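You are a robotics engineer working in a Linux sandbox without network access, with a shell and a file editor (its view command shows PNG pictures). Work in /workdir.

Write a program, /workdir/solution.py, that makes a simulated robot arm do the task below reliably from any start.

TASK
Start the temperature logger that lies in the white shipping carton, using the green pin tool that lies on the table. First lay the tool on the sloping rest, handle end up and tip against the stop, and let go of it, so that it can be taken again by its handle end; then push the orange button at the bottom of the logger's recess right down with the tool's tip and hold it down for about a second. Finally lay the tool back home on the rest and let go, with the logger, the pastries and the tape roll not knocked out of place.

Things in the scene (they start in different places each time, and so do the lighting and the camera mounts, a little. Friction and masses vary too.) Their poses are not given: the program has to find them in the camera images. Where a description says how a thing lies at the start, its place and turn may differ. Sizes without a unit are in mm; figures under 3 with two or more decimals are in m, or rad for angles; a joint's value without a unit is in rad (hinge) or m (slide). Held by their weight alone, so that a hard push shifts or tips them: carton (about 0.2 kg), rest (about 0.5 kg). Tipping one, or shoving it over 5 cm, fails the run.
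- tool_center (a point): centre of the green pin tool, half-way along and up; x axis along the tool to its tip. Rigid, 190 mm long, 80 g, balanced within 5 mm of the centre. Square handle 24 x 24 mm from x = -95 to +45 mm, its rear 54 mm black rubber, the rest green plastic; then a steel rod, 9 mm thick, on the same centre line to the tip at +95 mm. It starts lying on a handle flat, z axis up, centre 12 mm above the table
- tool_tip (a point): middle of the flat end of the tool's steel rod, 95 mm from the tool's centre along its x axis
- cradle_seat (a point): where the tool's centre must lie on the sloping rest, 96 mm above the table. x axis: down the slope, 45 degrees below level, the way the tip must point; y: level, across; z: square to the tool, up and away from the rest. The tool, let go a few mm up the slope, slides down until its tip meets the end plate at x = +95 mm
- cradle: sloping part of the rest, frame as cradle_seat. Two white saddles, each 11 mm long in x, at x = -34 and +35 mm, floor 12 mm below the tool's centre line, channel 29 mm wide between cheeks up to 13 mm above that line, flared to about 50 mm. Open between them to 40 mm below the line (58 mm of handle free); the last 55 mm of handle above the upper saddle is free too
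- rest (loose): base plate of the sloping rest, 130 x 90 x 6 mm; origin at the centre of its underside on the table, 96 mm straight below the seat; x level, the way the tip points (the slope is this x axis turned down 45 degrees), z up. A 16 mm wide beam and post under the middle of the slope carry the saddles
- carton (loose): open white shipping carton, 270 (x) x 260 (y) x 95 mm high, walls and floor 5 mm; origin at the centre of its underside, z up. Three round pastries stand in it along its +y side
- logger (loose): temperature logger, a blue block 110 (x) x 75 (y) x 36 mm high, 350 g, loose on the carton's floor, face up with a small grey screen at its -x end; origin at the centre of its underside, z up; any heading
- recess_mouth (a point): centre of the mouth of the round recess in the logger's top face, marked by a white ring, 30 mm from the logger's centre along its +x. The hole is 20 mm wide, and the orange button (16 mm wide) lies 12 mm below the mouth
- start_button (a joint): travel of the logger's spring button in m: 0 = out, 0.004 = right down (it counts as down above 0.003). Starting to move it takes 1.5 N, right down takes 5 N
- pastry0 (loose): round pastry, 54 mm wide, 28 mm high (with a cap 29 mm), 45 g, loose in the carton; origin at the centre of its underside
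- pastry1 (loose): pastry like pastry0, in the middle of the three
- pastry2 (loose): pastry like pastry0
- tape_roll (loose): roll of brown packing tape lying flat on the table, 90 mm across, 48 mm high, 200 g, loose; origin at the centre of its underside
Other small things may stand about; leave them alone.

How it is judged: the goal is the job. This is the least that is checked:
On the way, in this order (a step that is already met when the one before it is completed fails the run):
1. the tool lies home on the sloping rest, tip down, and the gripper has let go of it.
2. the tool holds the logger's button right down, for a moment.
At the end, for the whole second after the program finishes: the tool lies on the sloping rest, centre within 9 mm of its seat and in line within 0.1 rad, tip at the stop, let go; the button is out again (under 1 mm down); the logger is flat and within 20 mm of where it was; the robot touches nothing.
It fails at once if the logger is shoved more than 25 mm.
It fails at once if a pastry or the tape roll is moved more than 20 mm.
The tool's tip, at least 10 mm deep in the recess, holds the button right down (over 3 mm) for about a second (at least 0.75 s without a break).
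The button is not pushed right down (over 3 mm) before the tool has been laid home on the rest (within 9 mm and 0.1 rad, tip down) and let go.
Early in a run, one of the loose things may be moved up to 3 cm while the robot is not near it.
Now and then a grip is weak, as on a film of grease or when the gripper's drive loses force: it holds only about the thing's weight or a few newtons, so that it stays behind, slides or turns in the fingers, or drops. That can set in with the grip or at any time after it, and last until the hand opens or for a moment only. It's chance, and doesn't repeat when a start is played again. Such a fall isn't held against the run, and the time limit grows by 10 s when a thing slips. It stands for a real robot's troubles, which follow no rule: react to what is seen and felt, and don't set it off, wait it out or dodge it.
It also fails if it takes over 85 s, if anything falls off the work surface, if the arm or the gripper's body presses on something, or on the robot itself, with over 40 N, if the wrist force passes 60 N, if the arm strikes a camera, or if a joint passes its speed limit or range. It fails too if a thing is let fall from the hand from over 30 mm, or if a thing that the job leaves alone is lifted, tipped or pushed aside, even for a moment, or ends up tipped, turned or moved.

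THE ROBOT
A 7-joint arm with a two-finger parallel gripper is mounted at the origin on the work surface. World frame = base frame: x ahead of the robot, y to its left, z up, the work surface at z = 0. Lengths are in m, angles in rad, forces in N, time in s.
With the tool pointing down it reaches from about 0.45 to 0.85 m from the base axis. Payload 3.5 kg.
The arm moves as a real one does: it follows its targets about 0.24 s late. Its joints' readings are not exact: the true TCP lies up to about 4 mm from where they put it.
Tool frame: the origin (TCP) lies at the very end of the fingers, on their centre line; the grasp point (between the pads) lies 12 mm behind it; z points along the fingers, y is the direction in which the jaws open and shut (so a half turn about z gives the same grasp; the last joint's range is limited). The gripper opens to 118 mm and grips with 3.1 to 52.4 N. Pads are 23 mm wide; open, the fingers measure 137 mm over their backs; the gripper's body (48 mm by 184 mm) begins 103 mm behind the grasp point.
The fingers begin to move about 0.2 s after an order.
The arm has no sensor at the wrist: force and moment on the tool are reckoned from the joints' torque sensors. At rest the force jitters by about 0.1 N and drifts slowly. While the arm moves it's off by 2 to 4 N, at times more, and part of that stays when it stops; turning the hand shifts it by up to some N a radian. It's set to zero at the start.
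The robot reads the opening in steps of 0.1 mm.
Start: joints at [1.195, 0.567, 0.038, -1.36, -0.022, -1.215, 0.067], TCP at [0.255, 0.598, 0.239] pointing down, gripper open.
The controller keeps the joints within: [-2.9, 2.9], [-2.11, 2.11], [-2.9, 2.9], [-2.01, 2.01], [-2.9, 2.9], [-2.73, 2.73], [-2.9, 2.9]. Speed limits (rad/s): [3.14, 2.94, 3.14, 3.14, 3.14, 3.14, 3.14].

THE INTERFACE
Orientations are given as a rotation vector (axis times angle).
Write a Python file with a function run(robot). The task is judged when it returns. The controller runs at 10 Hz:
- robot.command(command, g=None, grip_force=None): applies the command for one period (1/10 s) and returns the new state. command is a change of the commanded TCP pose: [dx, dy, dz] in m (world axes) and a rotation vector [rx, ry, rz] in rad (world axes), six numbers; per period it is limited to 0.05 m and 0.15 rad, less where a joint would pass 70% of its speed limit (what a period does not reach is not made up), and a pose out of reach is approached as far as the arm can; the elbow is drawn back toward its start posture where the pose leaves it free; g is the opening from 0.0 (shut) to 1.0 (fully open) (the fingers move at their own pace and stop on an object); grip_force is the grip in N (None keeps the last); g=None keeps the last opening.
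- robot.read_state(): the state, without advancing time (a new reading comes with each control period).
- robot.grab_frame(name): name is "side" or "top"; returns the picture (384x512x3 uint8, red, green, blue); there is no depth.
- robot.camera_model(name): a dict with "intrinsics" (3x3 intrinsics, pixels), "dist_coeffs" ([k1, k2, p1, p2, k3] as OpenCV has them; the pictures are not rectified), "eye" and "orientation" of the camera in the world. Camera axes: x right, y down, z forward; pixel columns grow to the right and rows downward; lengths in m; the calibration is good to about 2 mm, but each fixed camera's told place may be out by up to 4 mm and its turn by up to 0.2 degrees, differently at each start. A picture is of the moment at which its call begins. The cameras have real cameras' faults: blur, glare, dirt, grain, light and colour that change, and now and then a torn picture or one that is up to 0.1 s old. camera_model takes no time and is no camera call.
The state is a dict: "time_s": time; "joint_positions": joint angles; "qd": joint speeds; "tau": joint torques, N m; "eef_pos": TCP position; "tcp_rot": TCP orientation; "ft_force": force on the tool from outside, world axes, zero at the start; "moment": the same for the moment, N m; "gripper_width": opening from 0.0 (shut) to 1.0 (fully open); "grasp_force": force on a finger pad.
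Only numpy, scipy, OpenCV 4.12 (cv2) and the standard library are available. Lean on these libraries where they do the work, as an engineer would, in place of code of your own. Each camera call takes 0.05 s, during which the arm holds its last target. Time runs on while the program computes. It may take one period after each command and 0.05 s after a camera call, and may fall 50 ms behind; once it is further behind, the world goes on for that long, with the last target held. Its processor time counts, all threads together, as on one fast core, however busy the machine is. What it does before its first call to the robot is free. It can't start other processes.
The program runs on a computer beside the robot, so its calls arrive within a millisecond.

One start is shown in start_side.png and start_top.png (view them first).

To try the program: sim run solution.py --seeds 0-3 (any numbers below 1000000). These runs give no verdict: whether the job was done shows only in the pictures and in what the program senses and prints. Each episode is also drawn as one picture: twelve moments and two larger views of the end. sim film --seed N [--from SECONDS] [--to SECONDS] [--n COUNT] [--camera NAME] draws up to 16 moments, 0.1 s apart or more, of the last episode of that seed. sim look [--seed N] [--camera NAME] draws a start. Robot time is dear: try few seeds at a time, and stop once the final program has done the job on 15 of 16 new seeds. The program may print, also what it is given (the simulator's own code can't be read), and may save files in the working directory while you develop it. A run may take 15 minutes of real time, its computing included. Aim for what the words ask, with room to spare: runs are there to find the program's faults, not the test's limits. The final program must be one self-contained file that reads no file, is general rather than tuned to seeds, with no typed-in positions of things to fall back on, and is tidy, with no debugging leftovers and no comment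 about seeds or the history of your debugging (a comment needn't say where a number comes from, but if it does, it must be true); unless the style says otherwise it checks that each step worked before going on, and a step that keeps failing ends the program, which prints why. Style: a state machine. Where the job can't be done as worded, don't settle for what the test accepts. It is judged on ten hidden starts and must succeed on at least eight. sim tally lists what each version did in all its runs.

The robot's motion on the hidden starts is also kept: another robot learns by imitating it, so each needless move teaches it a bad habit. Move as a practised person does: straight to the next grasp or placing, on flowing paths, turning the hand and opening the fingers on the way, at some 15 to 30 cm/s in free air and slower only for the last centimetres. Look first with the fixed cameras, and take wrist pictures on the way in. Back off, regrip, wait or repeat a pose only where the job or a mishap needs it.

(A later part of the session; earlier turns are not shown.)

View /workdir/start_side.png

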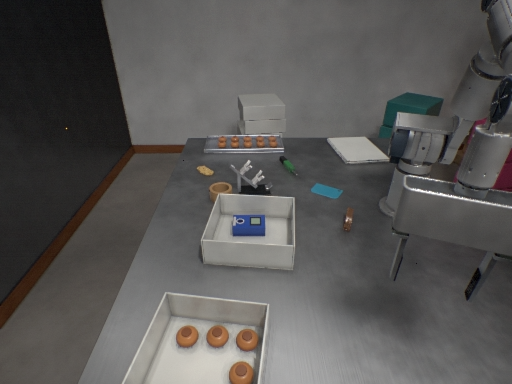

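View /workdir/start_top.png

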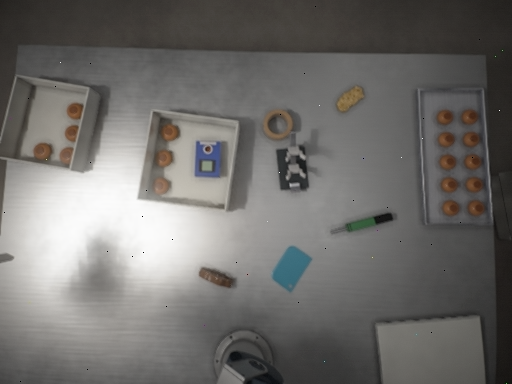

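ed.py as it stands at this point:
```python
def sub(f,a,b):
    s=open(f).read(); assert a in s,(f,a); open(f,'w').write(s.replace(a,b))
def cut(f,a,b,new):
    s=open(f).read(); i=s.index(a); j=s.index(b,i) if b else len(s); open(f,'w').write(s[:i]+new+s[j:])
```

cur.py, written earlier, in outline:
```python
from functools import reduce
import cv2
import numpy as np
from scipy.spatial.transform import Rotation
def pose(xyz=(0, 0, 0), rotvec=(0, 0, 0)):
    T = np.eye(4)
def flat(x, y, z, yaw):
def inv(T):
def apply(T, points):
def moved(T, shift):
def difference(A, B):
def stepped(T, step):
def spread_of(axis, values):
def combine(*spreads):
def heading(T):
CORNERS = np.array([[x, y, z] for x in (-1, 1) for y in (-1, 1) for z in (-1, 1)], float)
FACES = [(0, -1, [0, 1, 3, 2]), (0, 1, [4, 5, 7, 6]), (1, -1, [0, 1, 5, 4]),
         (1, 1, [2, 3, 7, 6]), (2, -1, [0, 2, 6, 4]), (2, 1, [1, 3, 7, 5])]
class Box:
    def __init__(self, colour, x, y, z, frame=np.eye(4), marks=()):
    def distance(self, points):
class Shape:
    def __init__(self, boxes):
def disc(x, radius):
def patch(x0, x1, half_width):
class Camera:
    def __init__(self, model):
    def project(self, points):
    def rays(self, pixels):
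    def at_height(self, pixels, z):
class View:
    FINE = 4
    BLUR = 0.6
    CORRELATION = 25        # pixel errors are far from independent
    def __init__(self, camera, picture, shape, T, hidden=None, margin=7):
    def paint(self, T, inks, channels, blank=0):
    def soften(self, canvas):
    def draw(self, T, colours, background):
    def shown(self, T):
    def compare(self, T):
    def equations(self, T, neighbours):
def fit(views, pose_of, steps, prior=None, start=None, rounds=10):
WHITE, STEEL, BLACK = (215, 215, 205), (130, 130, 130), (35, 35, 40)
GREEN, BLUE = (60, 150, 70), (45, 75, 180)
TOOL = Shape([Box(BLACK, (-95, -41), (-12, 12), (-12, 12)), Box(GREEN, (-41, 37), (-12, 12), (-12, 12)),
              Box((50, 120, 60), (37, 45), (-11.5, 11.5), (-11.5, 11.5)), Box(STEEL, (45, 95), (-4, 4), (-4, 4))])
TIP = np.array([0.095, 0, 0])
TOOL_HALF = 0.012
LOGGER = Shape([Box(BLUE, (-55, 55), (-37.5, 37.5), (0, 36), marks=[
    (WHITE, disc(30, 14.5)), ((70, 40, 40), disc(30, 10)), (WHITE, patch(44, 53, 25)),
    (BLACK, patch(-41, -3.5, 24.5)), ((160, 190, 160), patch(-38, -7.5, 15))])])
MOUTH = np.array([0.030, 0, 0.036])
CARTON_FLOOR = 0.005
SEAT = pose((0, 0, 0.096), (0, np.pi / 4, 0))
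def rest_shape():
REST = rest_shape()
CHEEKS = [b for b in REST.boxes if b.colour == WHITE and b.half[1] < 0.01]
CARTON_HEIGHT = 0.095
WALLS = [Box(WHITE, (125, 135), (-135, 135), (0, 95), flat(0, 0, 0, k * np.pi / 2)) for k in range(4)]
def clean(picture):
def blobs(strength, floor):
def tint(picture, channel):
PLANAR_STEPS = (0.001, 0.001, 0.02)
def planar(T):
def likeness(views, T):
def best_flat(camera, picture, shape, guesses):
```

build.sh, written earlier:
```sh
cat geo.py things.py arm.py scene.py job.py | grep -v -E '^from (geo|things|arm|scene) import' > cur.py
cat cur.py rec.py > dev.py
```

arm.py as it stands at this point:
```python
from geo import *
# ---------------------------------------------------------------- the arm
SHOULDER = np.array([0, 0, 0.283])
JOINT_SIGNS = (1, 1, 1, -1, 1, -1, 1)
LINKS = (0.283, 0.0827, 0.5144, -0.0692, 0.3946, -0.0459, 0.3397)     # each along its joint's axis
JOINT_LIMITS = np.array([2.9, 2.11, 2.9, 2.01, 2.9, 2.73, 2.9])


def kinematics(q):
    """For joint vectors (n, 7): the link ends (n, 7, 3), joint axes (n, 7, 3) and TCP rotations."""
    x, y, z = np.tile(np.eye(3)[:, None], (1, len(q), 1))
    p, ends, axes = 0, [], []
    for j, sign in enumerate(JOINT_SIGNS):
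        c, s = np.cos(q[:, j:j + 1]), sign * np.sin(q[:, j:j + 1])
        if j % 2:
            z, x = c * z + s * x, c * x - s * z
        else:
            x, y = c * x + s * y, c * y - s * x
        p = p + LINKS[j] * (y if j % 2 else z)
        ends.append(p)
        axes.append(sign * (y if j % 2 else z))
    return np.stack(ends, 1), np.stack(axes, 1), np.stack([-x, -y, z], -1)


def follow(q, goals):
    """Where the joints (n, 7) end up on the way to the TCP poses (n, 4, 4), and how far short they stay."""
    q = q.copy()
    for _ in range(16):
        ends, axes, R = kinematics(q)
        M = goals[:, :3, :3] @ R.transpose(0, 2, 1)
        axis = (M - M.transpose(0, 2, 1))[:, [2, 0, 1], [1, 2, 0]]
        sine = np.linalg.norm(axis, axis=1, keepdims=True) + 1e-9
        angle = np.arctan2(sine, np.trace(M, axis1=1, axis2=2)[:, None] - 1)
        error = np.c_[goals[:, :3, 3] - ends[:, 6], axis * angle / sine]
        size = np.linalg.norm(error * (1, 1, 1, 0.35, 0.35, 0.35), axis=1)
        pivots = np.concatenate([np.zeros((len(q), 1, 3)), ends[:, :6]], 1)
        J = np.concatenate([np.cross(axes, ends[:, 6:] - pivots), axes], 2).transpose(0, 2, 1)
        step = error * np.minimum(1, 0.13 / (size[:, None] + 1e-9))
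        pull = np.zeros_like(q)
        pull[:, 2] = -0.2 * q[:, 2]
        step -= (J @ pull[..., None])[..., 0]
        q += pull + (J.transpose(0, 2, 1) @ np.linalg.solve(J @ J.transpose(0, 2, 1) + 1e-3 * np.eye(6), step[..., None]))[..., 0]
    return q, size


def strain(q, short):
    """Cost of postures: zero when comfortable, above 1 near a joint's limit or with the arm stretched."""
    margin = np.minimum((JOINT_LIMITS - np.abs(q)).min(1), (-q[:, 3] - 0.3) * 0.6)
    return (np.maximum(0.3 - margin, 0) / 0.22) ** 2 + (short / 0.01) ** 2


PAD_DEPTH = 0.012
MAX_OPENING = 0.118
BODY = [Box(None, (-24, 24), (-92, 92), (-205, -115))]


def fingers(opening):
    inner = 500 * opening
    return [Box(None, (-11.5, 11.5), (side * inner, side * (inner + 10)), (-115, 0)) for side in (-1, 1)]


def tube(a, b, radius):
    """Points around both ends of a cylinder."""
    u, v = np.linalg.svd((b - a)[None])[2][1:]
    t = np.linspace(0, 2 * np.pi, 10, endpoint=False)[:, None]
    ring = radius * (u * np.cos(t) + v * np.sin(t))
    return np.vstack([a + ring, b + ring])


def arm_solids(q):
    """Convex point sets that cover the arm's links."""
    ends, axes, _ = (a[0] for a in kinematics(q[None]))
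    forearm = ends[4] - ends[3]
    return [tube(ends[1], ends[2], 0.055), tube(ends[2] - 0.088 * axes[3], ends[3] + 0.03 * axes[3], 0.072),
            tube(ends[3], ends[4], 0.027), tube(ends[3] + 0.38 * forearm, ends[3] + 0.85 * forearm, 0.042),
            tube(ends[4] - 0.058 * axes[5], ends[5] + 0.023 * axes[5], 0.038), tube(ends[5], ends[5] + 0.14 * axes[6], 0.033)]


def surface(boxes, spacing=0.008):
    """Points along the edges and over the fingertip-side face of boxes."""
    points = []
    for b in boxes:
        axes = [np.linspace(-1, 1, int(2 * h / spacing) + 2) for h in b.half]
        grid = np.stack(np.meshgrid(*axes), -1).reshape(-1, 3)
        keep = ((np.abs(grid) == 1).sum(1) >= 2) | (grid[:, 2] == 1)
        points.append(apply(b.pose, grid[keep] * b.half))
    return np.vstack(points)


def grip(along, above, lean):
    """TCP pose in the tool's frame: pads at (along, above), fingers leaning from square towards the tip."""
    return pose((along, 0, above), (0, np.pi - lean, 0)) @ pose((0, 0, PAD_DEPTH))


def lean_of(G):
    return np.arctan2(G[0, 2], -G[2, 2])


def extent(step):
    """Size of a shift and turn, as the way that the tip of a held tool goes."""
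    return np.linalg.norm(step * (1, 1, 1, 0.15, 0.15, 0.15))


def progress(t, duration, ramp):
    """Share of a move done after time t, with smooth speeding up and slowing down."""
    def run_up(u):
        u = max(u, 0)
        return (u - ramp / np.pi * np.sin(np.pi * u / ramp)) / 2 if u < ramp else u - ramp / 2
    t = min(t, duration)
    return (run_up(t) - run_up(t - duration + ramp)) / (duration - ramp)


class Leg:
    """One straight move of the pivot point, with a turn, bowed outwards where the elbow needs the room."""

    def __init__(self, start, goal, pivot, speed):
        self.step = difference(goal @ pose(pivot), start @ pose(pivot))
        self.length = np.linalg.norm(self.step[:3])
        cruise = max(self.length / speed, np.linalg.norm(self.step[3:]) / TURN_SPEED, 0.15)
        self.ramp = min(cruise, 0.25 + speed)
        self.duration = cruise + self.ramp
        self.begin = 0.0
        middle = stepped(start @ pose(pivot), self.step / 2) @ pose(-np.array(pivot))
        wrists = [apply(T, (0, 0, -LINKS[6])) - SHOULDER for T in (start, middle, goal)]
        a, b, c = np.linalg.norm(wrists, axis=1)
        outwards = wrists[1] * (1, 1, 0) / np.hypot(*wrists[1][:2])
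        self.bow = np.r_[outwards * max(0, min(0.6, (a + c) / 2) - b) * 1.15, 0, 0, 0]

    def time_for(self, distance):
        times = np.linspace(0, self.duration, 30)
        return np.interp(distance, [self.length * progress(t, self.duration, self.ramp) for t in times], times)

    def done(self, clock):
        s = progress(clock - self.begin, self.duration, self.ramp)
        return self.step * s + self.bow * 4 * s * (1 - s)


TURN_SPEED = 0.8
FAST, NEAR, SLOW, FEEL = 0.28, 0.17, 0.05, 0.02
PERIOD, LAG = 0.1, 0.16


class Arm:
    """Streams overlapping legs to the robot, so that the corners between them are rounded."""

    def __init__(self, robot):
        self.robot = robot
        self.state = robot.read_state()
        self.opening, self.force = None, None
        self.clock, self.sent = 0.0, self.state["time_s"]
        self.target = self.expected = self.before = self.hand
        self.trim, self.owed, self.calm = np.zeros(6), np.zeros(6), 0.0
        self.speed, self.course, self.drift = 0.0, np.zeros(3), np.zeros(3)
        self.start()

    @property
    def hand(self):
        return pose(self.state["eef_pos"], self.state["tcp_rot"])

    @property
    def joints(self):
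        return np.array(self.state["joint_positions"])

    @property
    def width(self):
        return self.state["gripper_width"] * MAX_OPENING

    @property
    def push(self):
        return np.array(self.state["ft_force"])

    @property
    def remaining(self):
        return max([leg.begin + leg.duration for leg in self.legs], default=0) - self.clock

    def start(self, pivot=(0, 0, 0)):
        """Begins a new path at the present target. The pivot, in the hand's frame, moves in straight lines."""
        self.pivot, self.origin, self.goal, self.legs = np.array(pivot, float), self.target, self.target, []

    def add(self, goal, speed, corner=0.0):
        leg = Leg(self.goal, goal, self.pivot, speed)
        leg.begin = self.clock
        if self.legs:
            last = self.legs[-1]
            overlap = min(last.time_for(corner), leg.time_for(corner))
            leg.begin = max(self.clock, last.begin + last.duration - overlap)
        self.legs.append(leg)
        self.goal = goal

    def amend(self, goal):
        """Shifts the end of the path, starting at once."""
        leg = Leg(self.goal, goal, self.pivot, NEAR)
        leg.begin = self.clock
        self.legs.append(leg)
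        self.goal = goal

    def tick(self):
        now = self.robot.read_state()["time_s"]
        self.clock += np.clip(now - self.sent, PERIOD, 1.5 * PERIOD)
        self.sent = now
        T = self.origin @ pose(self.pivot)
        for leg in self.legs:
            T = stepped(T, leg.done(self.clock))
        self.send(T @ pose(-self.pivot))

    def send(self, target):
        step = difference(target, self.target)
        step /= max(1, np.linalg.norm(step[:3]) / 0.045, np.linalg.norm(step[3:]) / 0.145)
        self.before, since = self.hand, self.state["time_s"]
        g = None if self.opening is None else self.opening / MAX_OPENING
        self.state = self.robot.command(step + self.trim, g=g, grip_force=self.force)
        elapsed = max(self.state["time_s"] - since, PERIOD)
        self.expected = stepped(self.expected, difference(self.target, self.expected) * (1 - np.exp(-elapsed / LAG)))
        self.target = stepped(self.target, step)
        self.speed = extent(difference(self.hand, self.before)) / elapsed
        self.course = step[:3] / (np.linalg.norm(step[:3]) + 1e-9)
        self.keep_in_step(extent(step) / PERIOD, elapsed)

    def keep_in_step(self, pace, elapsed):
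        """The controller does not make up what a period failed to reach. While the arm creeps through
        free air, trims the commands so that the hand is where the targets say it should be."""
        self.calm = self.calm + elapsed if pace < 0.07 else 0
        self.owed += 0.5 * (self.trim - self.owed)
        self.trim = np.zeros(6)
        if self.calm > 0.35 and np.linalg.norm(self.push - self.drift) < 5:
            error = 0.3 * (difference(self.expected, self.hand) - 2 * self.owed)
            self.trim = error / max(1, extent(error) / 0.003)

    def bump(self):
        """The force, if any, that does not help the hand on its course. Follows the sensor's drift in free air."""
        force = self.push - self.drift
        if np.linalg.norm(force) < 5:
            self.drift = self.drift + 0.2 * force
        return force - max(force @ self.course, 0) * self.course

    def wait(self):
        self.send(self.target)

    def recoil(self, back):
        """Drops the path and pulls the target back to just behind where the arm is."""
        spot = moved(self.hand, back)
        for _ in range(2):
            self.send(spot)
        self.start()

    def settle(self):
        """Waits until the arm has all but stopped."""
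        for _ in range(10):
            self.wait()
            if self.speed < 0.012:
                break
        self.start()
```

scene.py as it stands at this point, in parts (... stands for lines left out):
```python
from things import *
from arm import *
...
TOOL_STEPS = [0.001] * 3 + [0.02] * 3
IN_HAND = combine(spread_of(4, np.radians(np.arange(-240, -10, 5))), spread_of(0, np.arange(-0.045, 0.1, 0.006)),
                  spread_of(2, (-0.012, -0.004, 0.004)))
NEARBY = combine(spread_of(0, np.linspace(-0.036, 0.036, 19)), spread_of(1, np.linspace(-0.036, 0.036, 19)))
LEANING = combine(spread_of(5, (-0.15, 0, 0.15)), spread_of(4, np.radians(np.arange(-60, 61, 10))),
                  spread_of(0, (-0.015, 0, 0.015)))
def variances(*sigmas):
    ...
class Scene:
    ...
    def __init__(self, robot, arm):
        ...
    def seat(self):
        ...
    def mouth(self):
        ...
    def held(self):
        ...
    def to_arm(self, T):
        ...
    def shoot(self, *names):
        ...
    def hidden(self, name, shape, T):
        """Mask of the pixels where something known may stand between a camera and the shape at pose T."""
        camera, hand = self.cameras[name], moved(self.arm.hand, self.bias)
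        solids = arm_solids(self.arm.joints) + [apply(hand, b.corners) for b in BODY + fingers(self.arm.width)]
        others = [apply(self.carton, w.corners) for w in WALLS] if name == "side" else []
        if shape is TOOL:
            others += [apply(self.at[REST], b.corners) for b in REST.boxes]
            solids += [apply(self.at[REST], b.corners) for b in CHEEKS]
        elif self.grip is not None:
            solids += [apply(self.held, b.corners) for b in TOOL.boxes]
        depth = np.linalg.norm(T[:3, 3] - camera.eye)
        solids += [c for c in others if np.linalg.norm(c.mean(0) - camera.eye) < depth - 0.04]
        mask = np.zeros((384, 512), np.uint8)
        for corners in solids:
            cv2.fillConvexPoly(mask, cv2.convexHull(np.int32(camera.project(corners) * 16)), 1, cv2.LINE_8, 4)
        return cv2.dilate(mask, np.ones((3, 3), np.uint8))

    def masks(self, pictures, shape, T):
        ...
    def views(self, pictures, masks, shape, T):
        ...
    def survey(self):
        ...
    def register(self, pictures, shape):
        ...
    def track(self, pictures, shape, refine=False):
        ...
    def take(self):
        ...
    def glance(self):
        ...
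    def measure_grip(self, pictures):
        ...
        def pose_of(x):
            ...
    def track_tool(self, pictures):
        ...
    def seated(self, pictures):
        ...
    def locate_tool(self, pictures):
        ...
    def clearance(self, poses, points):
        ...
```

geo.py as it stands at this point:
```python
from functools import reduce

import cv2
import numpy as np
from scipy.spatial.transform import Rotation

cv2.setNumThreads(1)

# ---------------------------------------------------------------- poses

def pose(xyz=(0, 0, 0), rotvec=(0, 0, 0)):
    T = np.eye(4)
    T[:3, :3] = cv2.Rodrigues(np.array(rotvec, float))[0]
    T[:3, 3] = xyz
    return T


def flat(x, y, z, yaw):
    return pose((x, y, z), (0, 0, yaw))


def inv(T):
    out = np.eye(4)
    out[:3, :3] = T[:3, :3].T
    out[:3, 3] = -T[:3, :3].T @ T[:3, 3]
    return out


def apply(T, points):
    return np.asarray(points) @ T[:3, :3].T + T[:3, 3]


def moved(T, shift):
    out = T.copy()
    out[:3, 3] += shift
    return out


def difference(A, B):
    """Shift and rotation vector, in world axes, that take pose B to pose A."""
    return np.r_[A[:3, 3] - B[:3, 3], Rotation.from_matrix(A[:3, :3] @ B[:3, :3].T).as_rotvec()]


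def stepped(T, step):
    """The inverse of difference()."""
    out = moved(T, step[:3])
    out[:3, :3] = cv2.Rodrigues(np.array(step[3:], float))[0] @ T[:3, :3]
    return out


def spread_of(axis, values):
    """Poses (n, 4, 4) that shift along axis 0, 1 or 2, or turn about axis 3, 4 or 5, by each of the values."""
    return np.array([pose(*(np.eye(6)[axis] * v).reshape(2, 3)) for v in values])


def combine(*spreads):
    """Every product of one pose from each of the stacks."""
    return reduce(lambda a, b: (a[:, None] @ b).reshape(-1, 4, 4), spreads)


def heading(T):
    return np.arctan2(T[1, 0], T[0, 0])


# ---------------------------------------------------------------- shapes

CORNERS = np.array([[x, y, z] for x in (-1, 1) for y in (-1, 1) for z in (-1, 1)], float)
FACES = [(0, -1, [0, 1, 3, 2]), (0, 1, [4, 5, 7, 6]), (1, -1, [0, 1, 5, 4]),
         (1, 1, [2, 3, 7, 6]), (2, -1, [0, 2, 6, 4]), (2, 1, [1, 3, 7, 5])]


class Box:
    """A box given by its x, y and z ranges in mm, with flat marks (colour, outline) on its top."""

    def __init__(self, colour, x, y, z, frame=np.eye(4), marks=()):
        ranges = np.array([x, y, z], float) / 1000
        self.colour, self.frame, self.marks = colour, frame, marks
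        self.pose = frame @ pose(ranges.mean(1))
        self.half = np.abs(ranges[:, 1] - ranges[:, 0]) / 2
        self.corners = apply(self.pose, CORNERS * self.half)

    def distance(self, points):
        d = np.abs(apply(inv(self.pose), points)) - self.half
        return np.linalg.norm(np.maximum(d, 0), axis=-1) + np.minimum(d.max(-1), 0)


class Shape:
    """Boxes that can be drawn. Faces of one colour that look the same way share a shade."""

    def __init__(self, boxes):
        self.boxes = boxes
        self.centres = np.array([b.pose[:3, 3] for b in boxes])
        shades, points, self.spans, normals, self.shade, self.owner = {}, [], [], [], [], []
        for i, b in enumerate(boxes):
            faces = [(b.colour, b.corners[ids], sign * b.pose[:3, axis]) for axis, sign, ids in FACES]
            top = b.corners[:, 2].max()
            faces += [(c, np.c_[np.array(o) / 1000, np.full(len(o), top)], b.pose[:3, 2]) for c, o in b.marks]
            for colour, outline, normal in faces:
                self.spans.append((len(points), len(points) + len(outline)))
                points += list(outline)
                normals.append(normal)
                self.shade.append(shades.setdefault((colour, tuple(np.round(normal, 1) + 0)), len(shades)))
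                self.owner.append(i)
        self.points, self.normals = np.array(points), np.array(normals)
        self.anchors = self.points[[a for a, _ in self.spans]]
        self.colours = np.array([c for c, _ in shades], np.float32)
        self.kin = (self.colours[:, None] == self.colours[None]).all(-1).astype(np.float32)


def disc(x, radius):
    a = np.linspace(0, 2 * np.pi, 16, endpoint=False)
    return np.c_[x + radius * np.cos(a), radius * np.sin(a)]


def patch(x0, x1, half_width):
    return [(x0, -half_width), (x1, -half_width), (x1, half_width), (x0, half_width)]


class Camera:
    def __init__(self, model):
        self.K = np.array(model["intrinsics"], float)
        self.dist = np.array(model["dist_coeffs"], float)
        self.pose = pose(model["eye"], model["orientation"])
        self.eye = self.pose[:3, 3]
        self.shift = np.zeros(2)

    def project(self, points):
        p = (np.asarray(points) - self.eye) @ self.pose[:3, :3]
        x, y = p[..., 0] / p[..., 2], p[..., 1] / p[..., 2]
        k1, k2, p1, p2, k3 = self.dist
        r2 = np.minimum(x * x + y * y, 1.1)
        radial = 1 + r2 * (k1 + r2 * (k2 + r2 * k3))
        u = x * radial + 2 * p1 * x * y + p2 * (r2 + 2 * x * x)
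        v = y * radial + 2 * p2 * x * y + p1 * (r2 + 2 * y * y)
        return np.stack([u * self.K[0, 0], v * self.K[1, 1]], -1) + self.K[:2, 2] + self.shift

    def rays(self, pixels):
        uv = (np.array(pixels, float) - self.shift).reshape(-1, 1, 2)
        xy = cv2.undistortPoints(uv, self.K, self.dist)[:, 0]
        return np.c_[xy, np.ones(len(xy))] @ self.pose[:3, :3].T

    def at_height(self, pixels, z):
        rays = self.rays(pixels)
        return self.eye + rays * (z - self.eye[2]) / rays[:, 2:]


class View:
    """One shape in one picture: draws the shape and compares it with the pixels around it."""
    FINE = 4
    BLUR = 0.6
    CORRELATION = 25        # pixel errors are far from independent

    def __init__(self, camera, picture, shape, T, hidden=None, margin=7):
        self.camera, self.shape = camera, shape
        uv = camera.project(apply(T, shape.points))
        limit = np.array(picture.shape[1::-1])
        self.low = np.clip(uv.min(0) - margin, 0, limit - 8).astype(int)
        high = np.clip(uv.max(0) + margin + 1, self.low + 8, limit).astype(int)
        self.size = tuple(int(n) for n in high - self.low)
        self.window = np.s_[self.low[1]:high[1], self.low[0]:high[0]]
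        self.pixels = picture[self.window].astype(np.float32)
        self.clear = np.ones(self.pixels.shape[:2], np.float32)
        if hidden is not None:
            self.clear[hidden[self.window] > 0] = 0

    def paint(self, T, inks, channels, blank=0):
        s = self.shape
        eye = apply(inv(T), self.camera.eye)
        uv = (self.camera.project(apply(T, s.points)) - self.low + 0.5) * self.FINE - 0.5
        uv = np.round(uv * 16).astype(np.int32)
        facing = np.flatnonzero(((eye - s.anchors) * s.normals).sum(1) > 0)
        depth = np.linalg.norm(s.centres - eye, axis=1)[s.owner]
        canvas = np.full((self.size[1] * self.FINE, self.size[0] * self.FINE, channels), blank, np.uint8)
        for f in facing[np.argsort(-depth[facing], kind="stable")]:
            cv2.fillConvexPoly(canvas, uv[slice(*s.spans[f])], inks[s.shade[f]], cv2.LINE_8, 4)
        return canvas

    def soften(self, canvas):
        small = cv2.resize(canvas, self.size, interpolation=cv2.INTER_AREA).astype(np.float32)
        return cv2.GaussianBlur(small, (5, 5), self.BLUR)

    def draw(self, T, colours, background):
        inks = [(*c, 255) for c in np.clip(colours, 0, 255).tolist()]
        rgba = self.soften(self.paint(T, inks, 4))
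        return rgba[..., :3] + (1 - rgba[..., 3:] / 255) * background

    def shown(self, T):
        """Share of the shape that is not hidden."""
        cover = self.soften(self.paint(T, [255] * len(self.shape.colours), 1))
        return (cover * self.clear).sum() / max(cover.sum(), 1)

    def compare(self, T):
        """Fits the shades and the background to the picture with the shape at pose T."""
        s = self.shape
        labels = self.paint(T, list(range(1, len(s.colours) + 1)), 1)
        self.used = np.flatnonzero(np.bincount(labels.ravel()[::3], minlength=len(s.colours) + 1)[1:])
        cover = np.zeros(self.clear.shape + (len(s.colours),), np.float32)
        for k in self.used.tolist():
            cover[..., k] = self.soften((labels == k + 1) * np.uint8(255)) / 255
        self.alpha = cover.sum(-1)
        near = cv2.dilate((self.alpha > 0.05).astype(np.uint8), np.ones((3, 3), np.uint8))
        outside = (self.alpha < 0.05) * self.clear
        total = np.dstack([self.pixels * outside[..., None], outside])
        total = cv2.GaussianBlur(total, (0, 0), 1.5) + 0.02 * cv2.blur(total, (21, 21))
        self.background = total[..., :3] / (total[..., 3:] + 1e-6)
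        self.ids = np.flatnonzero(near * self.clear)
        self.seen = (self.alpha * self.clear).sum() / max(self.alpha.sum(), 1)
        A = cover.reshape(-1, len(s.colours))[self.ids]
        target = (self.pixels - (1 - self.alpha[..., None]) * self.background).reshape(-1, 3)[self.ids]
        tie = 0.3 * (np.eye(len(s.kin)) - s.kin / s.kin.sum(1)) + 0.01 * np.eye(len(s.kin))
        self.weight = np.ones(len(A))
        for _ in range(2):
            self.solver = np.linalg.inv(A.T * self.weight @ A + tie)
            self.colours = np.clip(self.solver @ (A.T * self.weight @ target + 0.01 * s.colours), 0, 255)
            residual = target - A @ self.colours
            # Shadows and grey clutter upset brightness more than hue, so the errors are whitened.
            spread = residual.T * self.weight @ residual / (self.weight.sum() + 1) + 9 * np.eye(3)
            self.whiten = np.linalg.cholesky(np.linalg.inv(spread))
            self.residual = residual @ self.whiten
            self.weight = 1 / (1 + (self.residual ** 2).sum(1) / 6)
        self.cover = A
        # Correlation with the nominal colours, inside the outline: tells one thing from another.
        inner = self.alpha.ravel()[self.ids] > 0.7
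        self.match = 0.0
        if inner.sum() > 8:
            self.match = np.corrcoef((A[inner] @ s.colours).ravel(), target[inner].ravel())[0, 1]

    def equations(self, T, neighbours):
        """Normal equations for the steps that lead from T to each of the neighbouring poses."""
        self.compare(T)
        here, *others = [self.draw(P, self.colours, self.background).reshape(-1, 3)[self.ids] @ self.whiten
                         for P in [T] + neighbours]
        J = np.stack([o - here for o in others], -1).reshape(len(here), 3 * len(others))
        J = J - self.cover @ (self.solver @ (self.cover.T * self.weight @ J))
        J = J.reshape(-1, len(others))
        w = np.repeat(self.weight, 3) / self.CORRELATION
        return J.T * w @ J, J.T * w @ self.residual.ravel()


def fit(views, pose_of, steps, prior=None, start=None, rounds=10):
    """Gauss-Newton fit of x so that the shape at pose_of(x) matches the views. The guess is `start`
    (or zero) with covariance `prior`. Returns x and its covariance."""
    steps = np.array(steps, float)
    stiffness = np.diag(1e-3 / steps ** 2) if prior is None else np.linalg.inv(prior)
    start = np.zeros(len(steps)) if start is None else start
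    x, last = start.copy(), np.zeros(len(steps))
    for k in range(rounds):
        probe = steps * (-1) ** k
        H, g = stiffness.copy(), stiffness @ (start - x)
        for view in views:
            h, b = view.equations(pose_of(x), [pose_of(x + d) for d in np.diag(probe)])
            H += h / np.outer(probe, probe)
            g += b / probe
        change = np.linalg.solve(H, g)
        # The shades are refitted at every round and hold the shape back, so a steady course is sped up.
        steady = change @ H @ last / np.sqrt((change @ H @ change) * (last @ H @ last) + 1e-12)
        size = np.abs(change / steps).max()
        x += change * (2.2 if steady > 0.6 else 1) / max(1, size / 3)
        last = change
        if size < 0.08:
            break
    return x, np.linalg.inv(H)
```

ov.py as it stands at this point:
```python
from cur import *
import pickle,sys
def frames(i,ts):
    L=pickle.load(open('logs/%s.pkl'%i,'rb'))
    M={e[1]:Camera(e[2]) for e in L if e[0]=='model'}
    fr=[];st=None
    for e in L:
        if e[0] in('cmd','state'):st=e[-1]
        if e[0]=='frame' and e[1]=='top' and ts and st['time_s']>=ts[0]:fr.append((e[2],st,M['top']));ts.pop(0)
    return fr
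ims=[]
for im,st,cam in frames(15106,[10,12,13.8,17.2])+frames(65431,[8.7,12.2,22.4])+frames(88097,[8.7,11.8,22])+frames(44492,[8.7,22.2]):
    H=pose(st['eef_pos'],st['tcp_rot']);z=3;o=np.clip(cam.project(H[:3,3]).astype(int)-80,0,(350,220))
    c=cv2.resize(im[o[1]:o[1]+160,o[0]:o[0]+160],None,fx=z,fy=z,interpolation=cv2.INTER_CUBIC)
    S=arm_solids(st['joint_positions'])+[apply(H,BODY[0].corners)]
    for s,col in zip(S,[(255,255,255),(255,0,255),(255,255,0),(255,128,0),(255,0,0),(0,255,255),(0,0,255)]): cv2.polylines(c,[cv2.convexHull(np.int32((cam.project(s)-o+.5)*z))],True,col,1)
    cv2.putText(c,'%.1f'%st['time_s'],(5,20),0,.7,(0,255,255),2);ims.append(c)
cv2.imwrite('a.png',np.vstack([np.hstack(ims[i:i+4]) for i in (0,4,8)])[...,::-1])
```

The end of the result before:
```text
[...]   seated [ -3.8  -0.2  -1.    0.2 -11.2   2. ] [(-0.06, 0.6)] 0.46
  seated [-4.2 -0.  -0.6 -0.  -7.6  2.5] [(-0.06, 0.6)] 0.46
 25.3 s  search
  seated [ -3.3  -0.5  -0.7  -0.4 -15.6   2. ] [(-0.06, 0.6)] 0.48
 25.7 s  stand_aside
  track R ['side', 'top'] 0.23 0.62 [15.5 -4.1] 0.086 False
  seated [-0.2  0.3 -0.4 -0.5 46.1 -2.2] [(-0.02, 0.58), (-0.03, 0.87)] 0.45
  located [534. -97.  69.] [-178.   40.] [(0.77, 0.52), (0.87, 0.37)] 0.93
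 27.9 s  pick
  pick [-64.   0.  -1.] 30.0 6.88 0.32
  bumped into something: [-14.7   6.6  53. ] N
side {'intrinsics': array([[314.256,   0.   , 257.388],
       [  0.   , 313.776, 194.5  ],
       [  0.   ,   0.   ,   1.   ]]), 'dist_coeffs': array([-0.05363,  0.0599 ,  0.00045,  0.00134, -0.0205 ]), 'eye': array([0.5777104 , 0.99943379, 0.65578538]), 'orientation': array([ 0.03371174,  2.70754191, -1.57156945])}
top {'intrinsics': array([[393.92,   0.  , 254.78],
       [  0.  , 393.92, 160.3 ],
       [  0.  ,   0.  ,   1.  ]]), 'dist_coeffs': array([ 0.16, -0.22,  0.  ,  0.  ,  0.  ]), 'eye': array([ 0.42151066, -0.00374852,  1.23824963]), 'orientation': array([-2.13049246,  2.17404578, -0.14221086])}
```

```bash
cd /workdir && export OPENBLAS_NUM_THREADS=1 && cat lib0.py t2.py | head -60; python - <<'E'
from ed import *
cut('arm.py','def arm_solids','def surface','''def robot_solids(q, hand, opening):
    """Convex point sets that cover the arm's links and the gripper."""
    ends, axes, _ = (a[0] for a in kinematics(q[None]))
    forearm = ends[4] - ends[3]
    links = [tube(ends[1], ends[2], 0.055), tube(ends[2] - 0.088 * axes[3], ends[3] + 0.02 * axes[3], 0.072),
             tube(ends[3], ends[4], 0.022), tube(ends[3] + 0.37 * forearm, ends[3] + 0.73 * forearm, 0.040),
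             tube(ends[4] - 0.068 * axes[5], ends[5] + 0.012 * axes[5], 0.036),
             tube(ends[5], ends[5] + 0.14 * axes[6], 0.033)]
    return links + [apply(hand, b.corners) for b in BODY + fingers(opening)]


''')
sub('scene.py','''        camera, hand = self.cameras[name], moved(self.arm.hand, self.bias)
        solids = arm_solids(self.arm.joints) + [apply(hand, b.corners) for b in BODY + fingers(self.arm.width)]
''','''        camera = self.cameras[name]
        solids = robot_solids(self.arm.joints, moved(self.arm.hand, self.bias), self.arm.width)
''')
cut('scene.py','        mask = np.zeros((384, 512)','    def masks','''        return camera.silhouette(solids)

''')
sub('geo.py','''        return self.eye + rays * (z - self.eye[2]) / rays[:, 2:]
''','''        return self.eye + rays * (z - self.eye[2]) / rays[:, 2:]

    def silhouette(self, solids):
        """Mask of the pixels covered by convex point sets, with a pixel to spare."""
        mask = np.zeros((384, 512), np.uint8)
        for points in solids:
            cv2.fillConvexPoly(mask, cv2.convexHull(np.int32(self.project(points) * 16)), 1, cv2.LINE_8, 4)
        return cv2.dilate(mask, np.ones((3, 3), np.uint8))
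''')
sub('ov.py',"S=arm_solids(st['joint_positions'])+[apply(H,BODY[0].corners)]","S=robot_solids(st['joint_positions'],H,.024)")
E
sh build.sh; python ov.py
```

View /workdir/a.png

```text
import numpy as np, cv2, pickle
from scipy.spatial.transform import Rotation as Rot
ids=[65431,15106,11867,44492,21565,4254,84764,88097,24692,95719,71273,85244,11139,47886,19204,67933,28489,96346,5731,30495]
def load(k): return pickle.load(open(f'/workdir/data/p_{ids[k]}.pkl','rb'))
from lib0 import *
from things import *
from arm import *
import time
np.set_printoptions(precision=1,suppress=True,linewidth=250)
R=pickle.load(open('poses.pkl','rb'))
q0=np.array([1.195,0.567,0.038,-1.36,-0.022,-1.215,0.067])
ims=[]
def clear(H,pts,rest):
    p=apply(inv(rest)@H,pts);return min(b.distance(p).min() for b in REST.boxes)
for k in range(20):
    tool,rest,logger=R[k]
    d=load(k);cam=Camera(d['top_m']);im=clean(d['top'][0]);t=time.time()
    C=find_carton(cam,im,logger)
    cv2.polylines(im,[np.int32(cam.project(apply(C,CORNERS[[1,3,7,5]]*(.132,.132,.095)))*16)],True,(255,0,0),1,8,4);ims.append(im[60:290,90:430])
    print(k,tool[:2,3]*100,rest[:2,3]*100)
    A=np.radians(np.arange(0,70,5))
    for x in (0,-.068):
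        G=np.array([grip(x+(0.016*np.sin(a)*.6 if x==0 else 0),0.004+.012*np.cos(a)+.0115*np.sin(a)-.012,a) for a in A])
        q1,s1=follow(np.tile(q0,(len(A),1)),tool@G);q2,s2=follow(q1,rest@SEAT@G)
        c1=[clear(tool@g,surface(BODY[:1]+fingers(.05)),rest)*1e3 for g in G]
        c2=[clear(rest@SEAT@g,surface(BODY[:1]+fingers(.034)),rest)*1e3 for g in G]
        print('  ',x,'str',np.minimum(np.maximum(strain(q1,s1),strain(q2,s2)),9),'clr',np.minimum(c1,99).astype(int))
        if k==0:print(np.int32(c2),q1[5],q2[5])
cv2.imwrite('a.png',np.vstack([np.hstack(ims[i:i+5]) for i in range(0,20,5)])[...,::-1])
```

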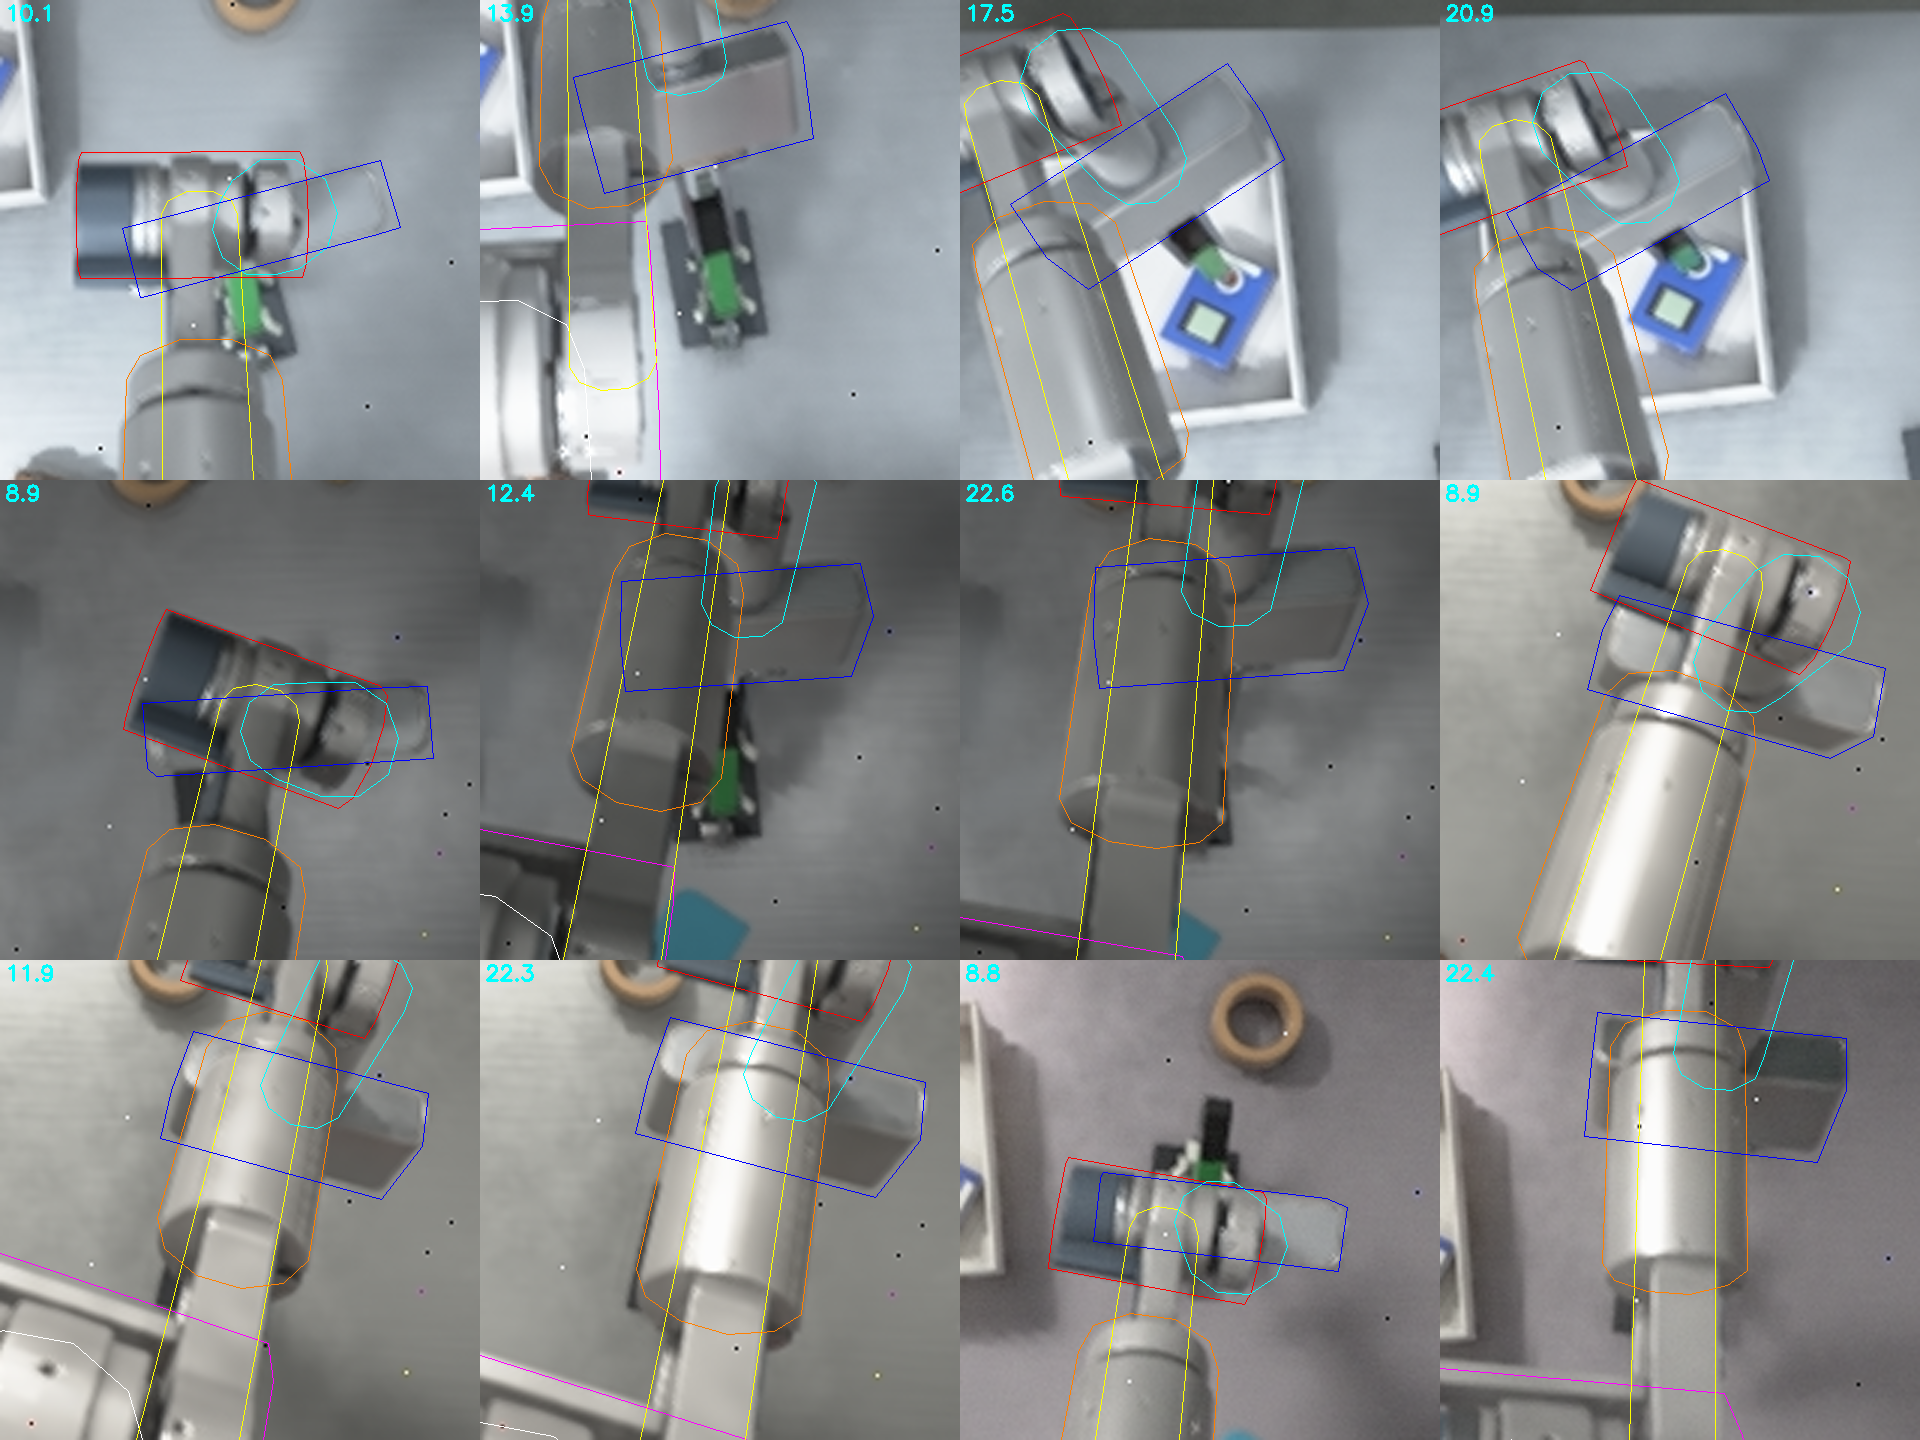

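```bash
cd /workdir && export OPENBLAS_NUM_THREADS=1 && cat > hov.py <<'E'
from lib0 import *
from cur import *
import builtins
np.set_printoptions(precision=1,suppress=True,linewidth=250)
R=pickle.load(open('poses.pkl','rb'))
q0=np.array([1.195,0.567,0.038,-1.36,-0.022,-1.215,0.067])
PTS=np.array([[x,y,0] for x in np.linspace(-.035,.04,6) for y in(-.02,.02)])
def mk(k):
    d=load(k)
    class Rb:
        def camera_model(s,n):return d[n+'_m']
    sc=Scene(Rb(),None);sc.at=dict(zip((TOOL,REST,LOGGER),R[k]));sc.carton=find_carton(sc.top,clean(d['top'][0]),R[k][2]);return sc
if __name__=='__main__':
  for k in range(20):
    sc=mk(k);G,_=plan_pick(sc,q0);q1,_=follow(q0[None],(sc.at[TOOL]@G)[None]);rel=release_pose(sc)
    q2,_=follow(q1,(rel@G)[None])
    G2,yaw=plan_press(sc,q2[0],np.array([grip(HANDLE_END,0,l) for l in np.radians(np.arange(40,91,5))]))
    print(k,R[k][1][:2,3]*100,np.degrees(heading(R[k][1])).round())
    for g in (G,G2):
        out=[]
        for kind in 'yaw','roll','side':
            row=[]
            for a in (-.6,-.45,-.3,-.15,0,.15,.3,.45,.6):
                T=moved(rel,UP*.065)
                if kind=='yaw':T=stepped(T,np.r_[0,0,0,0,0,a])
                if kind=='roll':T=stepped(T,np.r_[0,0,0,sc.at[REST][:3,0]*a])
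                if kind=='side':T=moved(T,np.r_[0,a*.2,0])
                q,s=follow(q2,(T@g)[None]);m=sc.top.silhouette(robot_solids(q[0],T@g,.024))
                u,v=np.int32(sc.top.project(apply(T,PTS))+.5).T
                row.append(str(6-m[v,u].reshape(-1,2).max(1).sum())+('!' if strain(q,s)[0]>1.5 else ' '))
            out.append(kind+' '+''.join(row))
        print('    ',' | '.join(out))
E
python hov.py | grep -v -E '^  (pick|press)'
```

```text
0 [ 44.8 -16.4] -176.0
     yaw 0 0 0 0 0 0 0 0 0  | roll 6 4 3 3 0 0 3!3!3! | side 2 0 0 0 0 0 0 0 0 
     yaw 1 0 0 0 0 0 6 6 6  | roll 1 4 2 0 0 6 6 6 6  | side 0 0 0 0 0 0 0 0 0 
1 [41.9 -8.5] -166.0
     yaw 0 0 0 0 0 3 2 1 1  | roll 5 4 4 0 0 3 5!4!5! | side 0 0 0 0 0 3 3 4 4 
     yaw 0 0 0 6 6 6 6 6 6  | roll 0 0 0 6 6 6 6 6 6  | side 6 6 6 6 6 6 6 6 6 
2 [60.9 -8.1] -172.0
     yaw 0 0 0 0 0 0 0 0 0  | roll 1 1 1 0 0 1 1 1 1  | side 0 0 0 0 0 0 0 0 0 
     yaw 3 0 0 0 5 6 6 6 6  | roll 2!4 0 0 5 6 6 6 6  | side 6 6 6 5 5 5 5 5 5 
3 [55.9 -9.1] 174.0
     yaw 1 1 1 2 2 1 0 0 0  | roll 2 2 0 0 2 2 2 2 2  | side 0 0 1 1 2 2 2 2 2 
     yaw 5 1 0 0 0 0 2 6 6  | roll 4 6 5 0 0 3 6 6 6  | side 0 0 0 0 0 0 0 0 0 
4 [58. -1.] 169.0
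     yaw 0 0 0 0 0 0 0 0 0  | roll 0 0 0 0 0 0 0 0 0  | side 0 0 0 0 0 0 0 0 0 
     yaw 4 1 0 0 0 0 4 6 6  | roll 6 6 5 0 0 4 6 6 6  | side 0 0 0 0 0 0 0 0 0 
5 [48.1 -5.5] 167.0
     yaw 0 0 0 0 0 0 0 0 1  | roll 6 6 6 1 0 6 6 6 6  | side 0 0 0 0 0 0 0 4 4 
     yaw 6 6 3 0 0 0 0 5 6  | roll 2 5 6 3 0 0 6 6 6  | side 0 0 0 0 0 0 0 0 0 
6 [48.4 -5. ] 180.0
     yaw 0 0 0 0 0 1 6 6 6  | roll 6 6 6 0 0 6 6 6 6  | side 0 0 0 0 0 2 3 6 6 
     yaw 0 0 0 0 0 6 6 6 6  | roll 5 6 0 0 0 6 6 6 6  | side 0 0 0 0 0 0 0 0 0 
7 [ 39.3 -16.5] 166.0
     yaw 4 1 0 0 0 0 0 0 0  | roll 6 6 6 6 0 0 6 6 6  | side 0 0 0 0 0 0 0 0 0 
     yaw 6 6 1 0 0 0 0 0 6  | roll 0 4 6 1 0 0 6 6 6  | side 0 0 0 0 0 0 0 0 0 
8 [66.3 -8.6] 174.0
     yaw 2 2 2 1 2 1 0 0 0  | roll 1 2 0 0 2 2 2 2 2  | side 0 0 1 2 2 1 2 2 2 
     yaw 3 0 0 0 0 0 1 6 6  | roll 6 6 6 0 0 2 6 6 6  | side 0 0 0 0 0 0 0 0 0 
9 [61.2 -2.2] -166.0
     yaw 0 0 0 0 0 0 0 0 0  | roll 1 1 0 0 0 0 1 1 1  | side 0 0 0 0 0 0 0 0 0 
     yaw 0 0 0 0 6 6 6 6 6  | roll 5 5 0 0 6 6 6 6 6  | side 1 3 5 6 6 6 6 6 6 
10 [ 46.  -16.6] -167.0
     yaw 0 0 0 0 0 0 0 0 0  | roll 6 2 1 0 0 0 0!0!1! | side 0 0 0 0 0 0 0 0 0 
     yaw 0 0 0 0 2 6 6 6 6  | roll 2 5 0 0 2 6 6 6 6  | side 0 0 0 0 2 4 6 6 6 
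11 [54.6 -3.7] 179.0
     yaw 0 0 0 0 0 1 0 3 6  | roll 6 6 6 0 0 6 6 6 6  | side 0 0 0 0 0 1 2 6 6 
     yaw 0 0 0 0 0 0 6 6 6  | roll 6 6 0 0 0 6 6 6 6  | side 0 0 0 0 0 0 0 0 0 
12 [ 64.3 -17.1] -169.0
     yaw 1 1 0 0 0 0 0 0 1  | roll 3 2 2 0 0 2 2 2 2  | side 0 0 0 0 0 0 0 0 1 
     yaw 0 0 0 0 0 0 6 6 6  | roll 5!6 2 0 0 6 6 6 6  | side 0 0 0 0 0 0 0 0 0 
13 [54.1 -9.7] -179.0
     yaw 0 0 0 0 0 0 0 0 0  | roll 1 1 0 0 0 0 1 1 1  | side 0 0 0 0 0 0 0 0 0 
     yaw 0 0 0 0 0 0 0 0 0  | roll 6 6 6 0 0 6 6 6 6  | side 0 0 0 0 0 0 0 2 3 
14 [ 40.8 -14.1] 178.0
     yaw 4 0 0 0 0 0 0 5 5  | roll 4 6 6 0 0 1 5 5 6  | side 0 0 0 0 0 0 0 0 0 
     yaw 6 0 0 0 0 0 3 6 6  | roll 2 6 5 0 0 0 6 6 6  | side 0 0 0 0 0 0 0 0 0 
15 [62.1 -0.8] -167.0
     yaw 0 0 0 0 0 0 0 0 0  | roll 1 1 0 0 0 0 1 1 1  | side 0 0 0 0 0 0 0 0 0 
     yaw 0 0 0 1 6 6 6 6 6  | roll 5 5 0 0 6 6 6 6 6  | side 2 2 3 6 6 6 6 6 6 
16 [ 66.3 -15.7] 178.0
     yaw 0 0 0 0 0 0 0 0 0  | roll 5 4 4 3 0 0 3 4 4  | side 0 0 0 0 0 0 0 0 0 
     yaw 0 0 0 0 0 0 0 0 3  | roll 6 6 6 0 0 6 6 6 6  | side 0 0 0 0 0 0 0 0 0 
17 [50.2 -5.6] 179.0
     yaw 0 0 0 0 0 0 0 2 6  | roll 6 6 6 0 0 6 6 6 6  | side 0 0 0 0 0 0 1 1 3 
     yaw 0 0 0 0 0 0 2 6 6  | roll 6 6 6 0 0 6 6 6 6  | side 0 0 0 0 0 0 0 0 0 
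18 [ 40.2 -21.4] 166.0
     yaw 0!0!0!0!0!0!0!0!0! | roll 5 3 1 0 0!0!0!0!0! | side 0 0 0 0!0!0!0!0!0!
     yaw 6 6 1 0 0 0 0 0 2  | roll 2 6 6 4 0 0 6 6 6  | side 0 0 0 0 0 0 0 0 0 
19 [ 50.1 -13.6] 179.0
     yaw 0 0 0 0 0 0 0 0 0  | roll 6 4 3 2 0 0 2 2 3  | side 0 0 0 0 0 0 0 0 0 
     yaw 6 4 0 0 0 6 6 6 6  | roll 0 2 0 0 0 6 6 6 6  | side 0 0 0 0 0 0 0 0 0
```

```bash
cd /workdir && export OPENBLAS_NUM_THREADS=1 && cat > hov2.py <<'E'
from hov import *
PTS=np.array([[x,y,0] for x in np.linspace(-.035,.04,6) for y in(-.022,.022)])
for k in range(20):
    sc=mk(k);G,_=plan_pick(sc,q0);q1,_=follow(q0[None],(sc.at[TOOL]@G)[None]);rel=release_pose(sc)
    q2,_=follow(q1,(rel@G)[None])
    out=[];g=G
    for p in (.25,0,-.25,-.45):
            row=[]
            for a in (-.5,-.35,-.2,0,.2,.35,.5):
                T=stepped(moved(rel,UP*.08),np.r_[0,0,0,sc.at[REST][:3,:2]@(a,p)])
                q,s=follow(q2,(T@g)[None]);m=sc.top.silhouette(robot_solids(q[0],T@g,.024))
                u,v=np.int32(sc.top.project(apply(T,PTS))+.5).T
                row.append(str(6-m[v,u].reshape(-1,2).max(1).sum())+('!' if strain(q,s)[0]>1.5 else ' '))
            out.append('%5.2f '%p+''.join(row))
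    print('%2d'%k,(G[:3,3]*1e3).round()[0],np.degrees(lean_of(G)).round(),' | '.join(out))
E
python hov2.py | grep -v -E '^  (pick|press)'
```

```text
 0 -62.0 40.0  0.25 4 0 0 0!0!0!0! |  0.00 4 3 3 0 0 3!3! | -0.25 6 6 0 0 6 6 6  | -0.45 4 6 0 0 6 6 6 
 1 -62.0 45.0  0.25 2 0 0 0!0!0!0! |  0.00 5 5 0 0 4 5!5! | -0.25 6 0 0 0 6 6 6  | -0.45 2 0 0 6 6 6 6 
 2 15.0 35.0  0.25 2 2 2 2 2!2!2! |  0.00 1 1 0 0 0 1 1  | -0.25 1 1 0 0 1 1 1  | -0.45 1 1 0 0 1 1 1 
 3 15.0 35.0  0.25 2 2!2!2!2!2!2! |  0.00 2 2 0 1 2 2 2  | -0.25 1 1 0 0 1 1 1  | -0.45 1 1 0 0 1 1 1 
 4 17.0 40.0  0.25 2 2 2!2!2 2 2  |  0.00 0 0 0 0 0 0 0  | -0.25 1 1 0 0 1 1 1  | -0.45 1 1 0 0 1 1 1 
 5 -62.0 45.0  0.25 1 0 0 0 0 0 0  |  0.00 6 6 6 0 6 6 6  | -0.25 6 6 4 0 4 6 6  | -0.45 5 6 4 0 2 6 6 
 6 -61.0 50.0  0.25 1 0 0 0 0 0 0  |  0.00 6 6 0 0 6 6 6  | -0.25 6 6 0 0 6 6 6  | -0.45 3 5 0 1 6 6 6 
 7 -60.0 55.0  0.25 4 2 1 0 0!1!1! |  0.00 6 6 6 0 0 6 6  | -0.25 2 6 6 0 0 6 6  | -0.45 0 0 2 0 0 6 6 
 8 13.0 30.0  0.25 2 2 2 2 2 2 2  |  0.00 1 0 0 1 1 2 2  | -0.25 1 1 0 0 1 1 1  | -0.45 1 1 0 0 1 1 1 
 9 15.0 35.0  0.25 2 2 2 2 2!2!2! |  0.00 1 1 0 0 1 1 1  | -0.25 1 0 0 0 1 1 1  | -0.45 1 0 0 1 1 1 1 
10 -63.0 35.0  0.25 4 0 0 0!0!0!0! |  0.00 3 1 0 0 0 0!0! | -0.25 6 6 0 0 6 6 6  | -0.45 6 0 0 0 6 6 6 
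11 -62.0 45.0  0.25 2 0 0 0 0 0 1  |  0.00 6 6 0 0 6 6 6  | -0.25 6 6 0 0 6 6 6  | -0.45 4 5 0 0 6 6 6 
12 13.0 30.0  0.25 2 2 2 2 2 2 2  |  0.00 2 2 2 0 2 2 2  | -0.25 1 1 0 0 1 1 1  | -0.45 1 1 0 0 1 1 1 
13 17.0 40.0  0.25 2 2 2 2!2!2!2! |  0.00 1 1 0 0 1 1 1  | -0.25 1 1 0 0 1 1 1  | -0.45 1 1 0 0 1 1 1 
14 -59.0 65.0  0.25 4 4 4 0 4 4 3  |  0.00 6 5 0 0 6 6 5  | -0.25 0 3 0 0 6 6 6  | -0.45 0 0 0 0 6 6 6 
15 15.0 35.0  0.25 2 2 1 2 2!2!2! |  0.00 1 1 0 0 1 1 1  | -0.25 1 0 0 0 1 1 1  | -0.45 1 0 0 0 1 1 1 
16 -65.0 25.0  0.25 1 0 0 0 0 0 0  |  0.00 5 4 4 0 1 3 4  | -0.25 6 6 0 0 6 6 6  | -0.45 6 6 0 0 6 6 6 
17 -61.0 50.0  0.25 1 0 0 0 0 0 0  |  0.00 6 6 0 0 6 6 6  | -0.25 6 6 0 0 6 6 6  | -0.45 3 5 0 0 6 6 6 
18 -64.0 30.0  0.25 4!0!0!0!0!0!0! |  0.00 4 1 0 0!0!0!0! | -0.25 6 6 6 0 4 6 6  | -0.45 6 6 6 0 0 6 6 
19 -63.0 35.0  0.25 3 0 0 0!0!0!0! |  0.00 4 3 2 0 0 2 3  | -0.25 6 6 0 0 6 6 6  | -0.45 6 6 0 0 6 6 6
```

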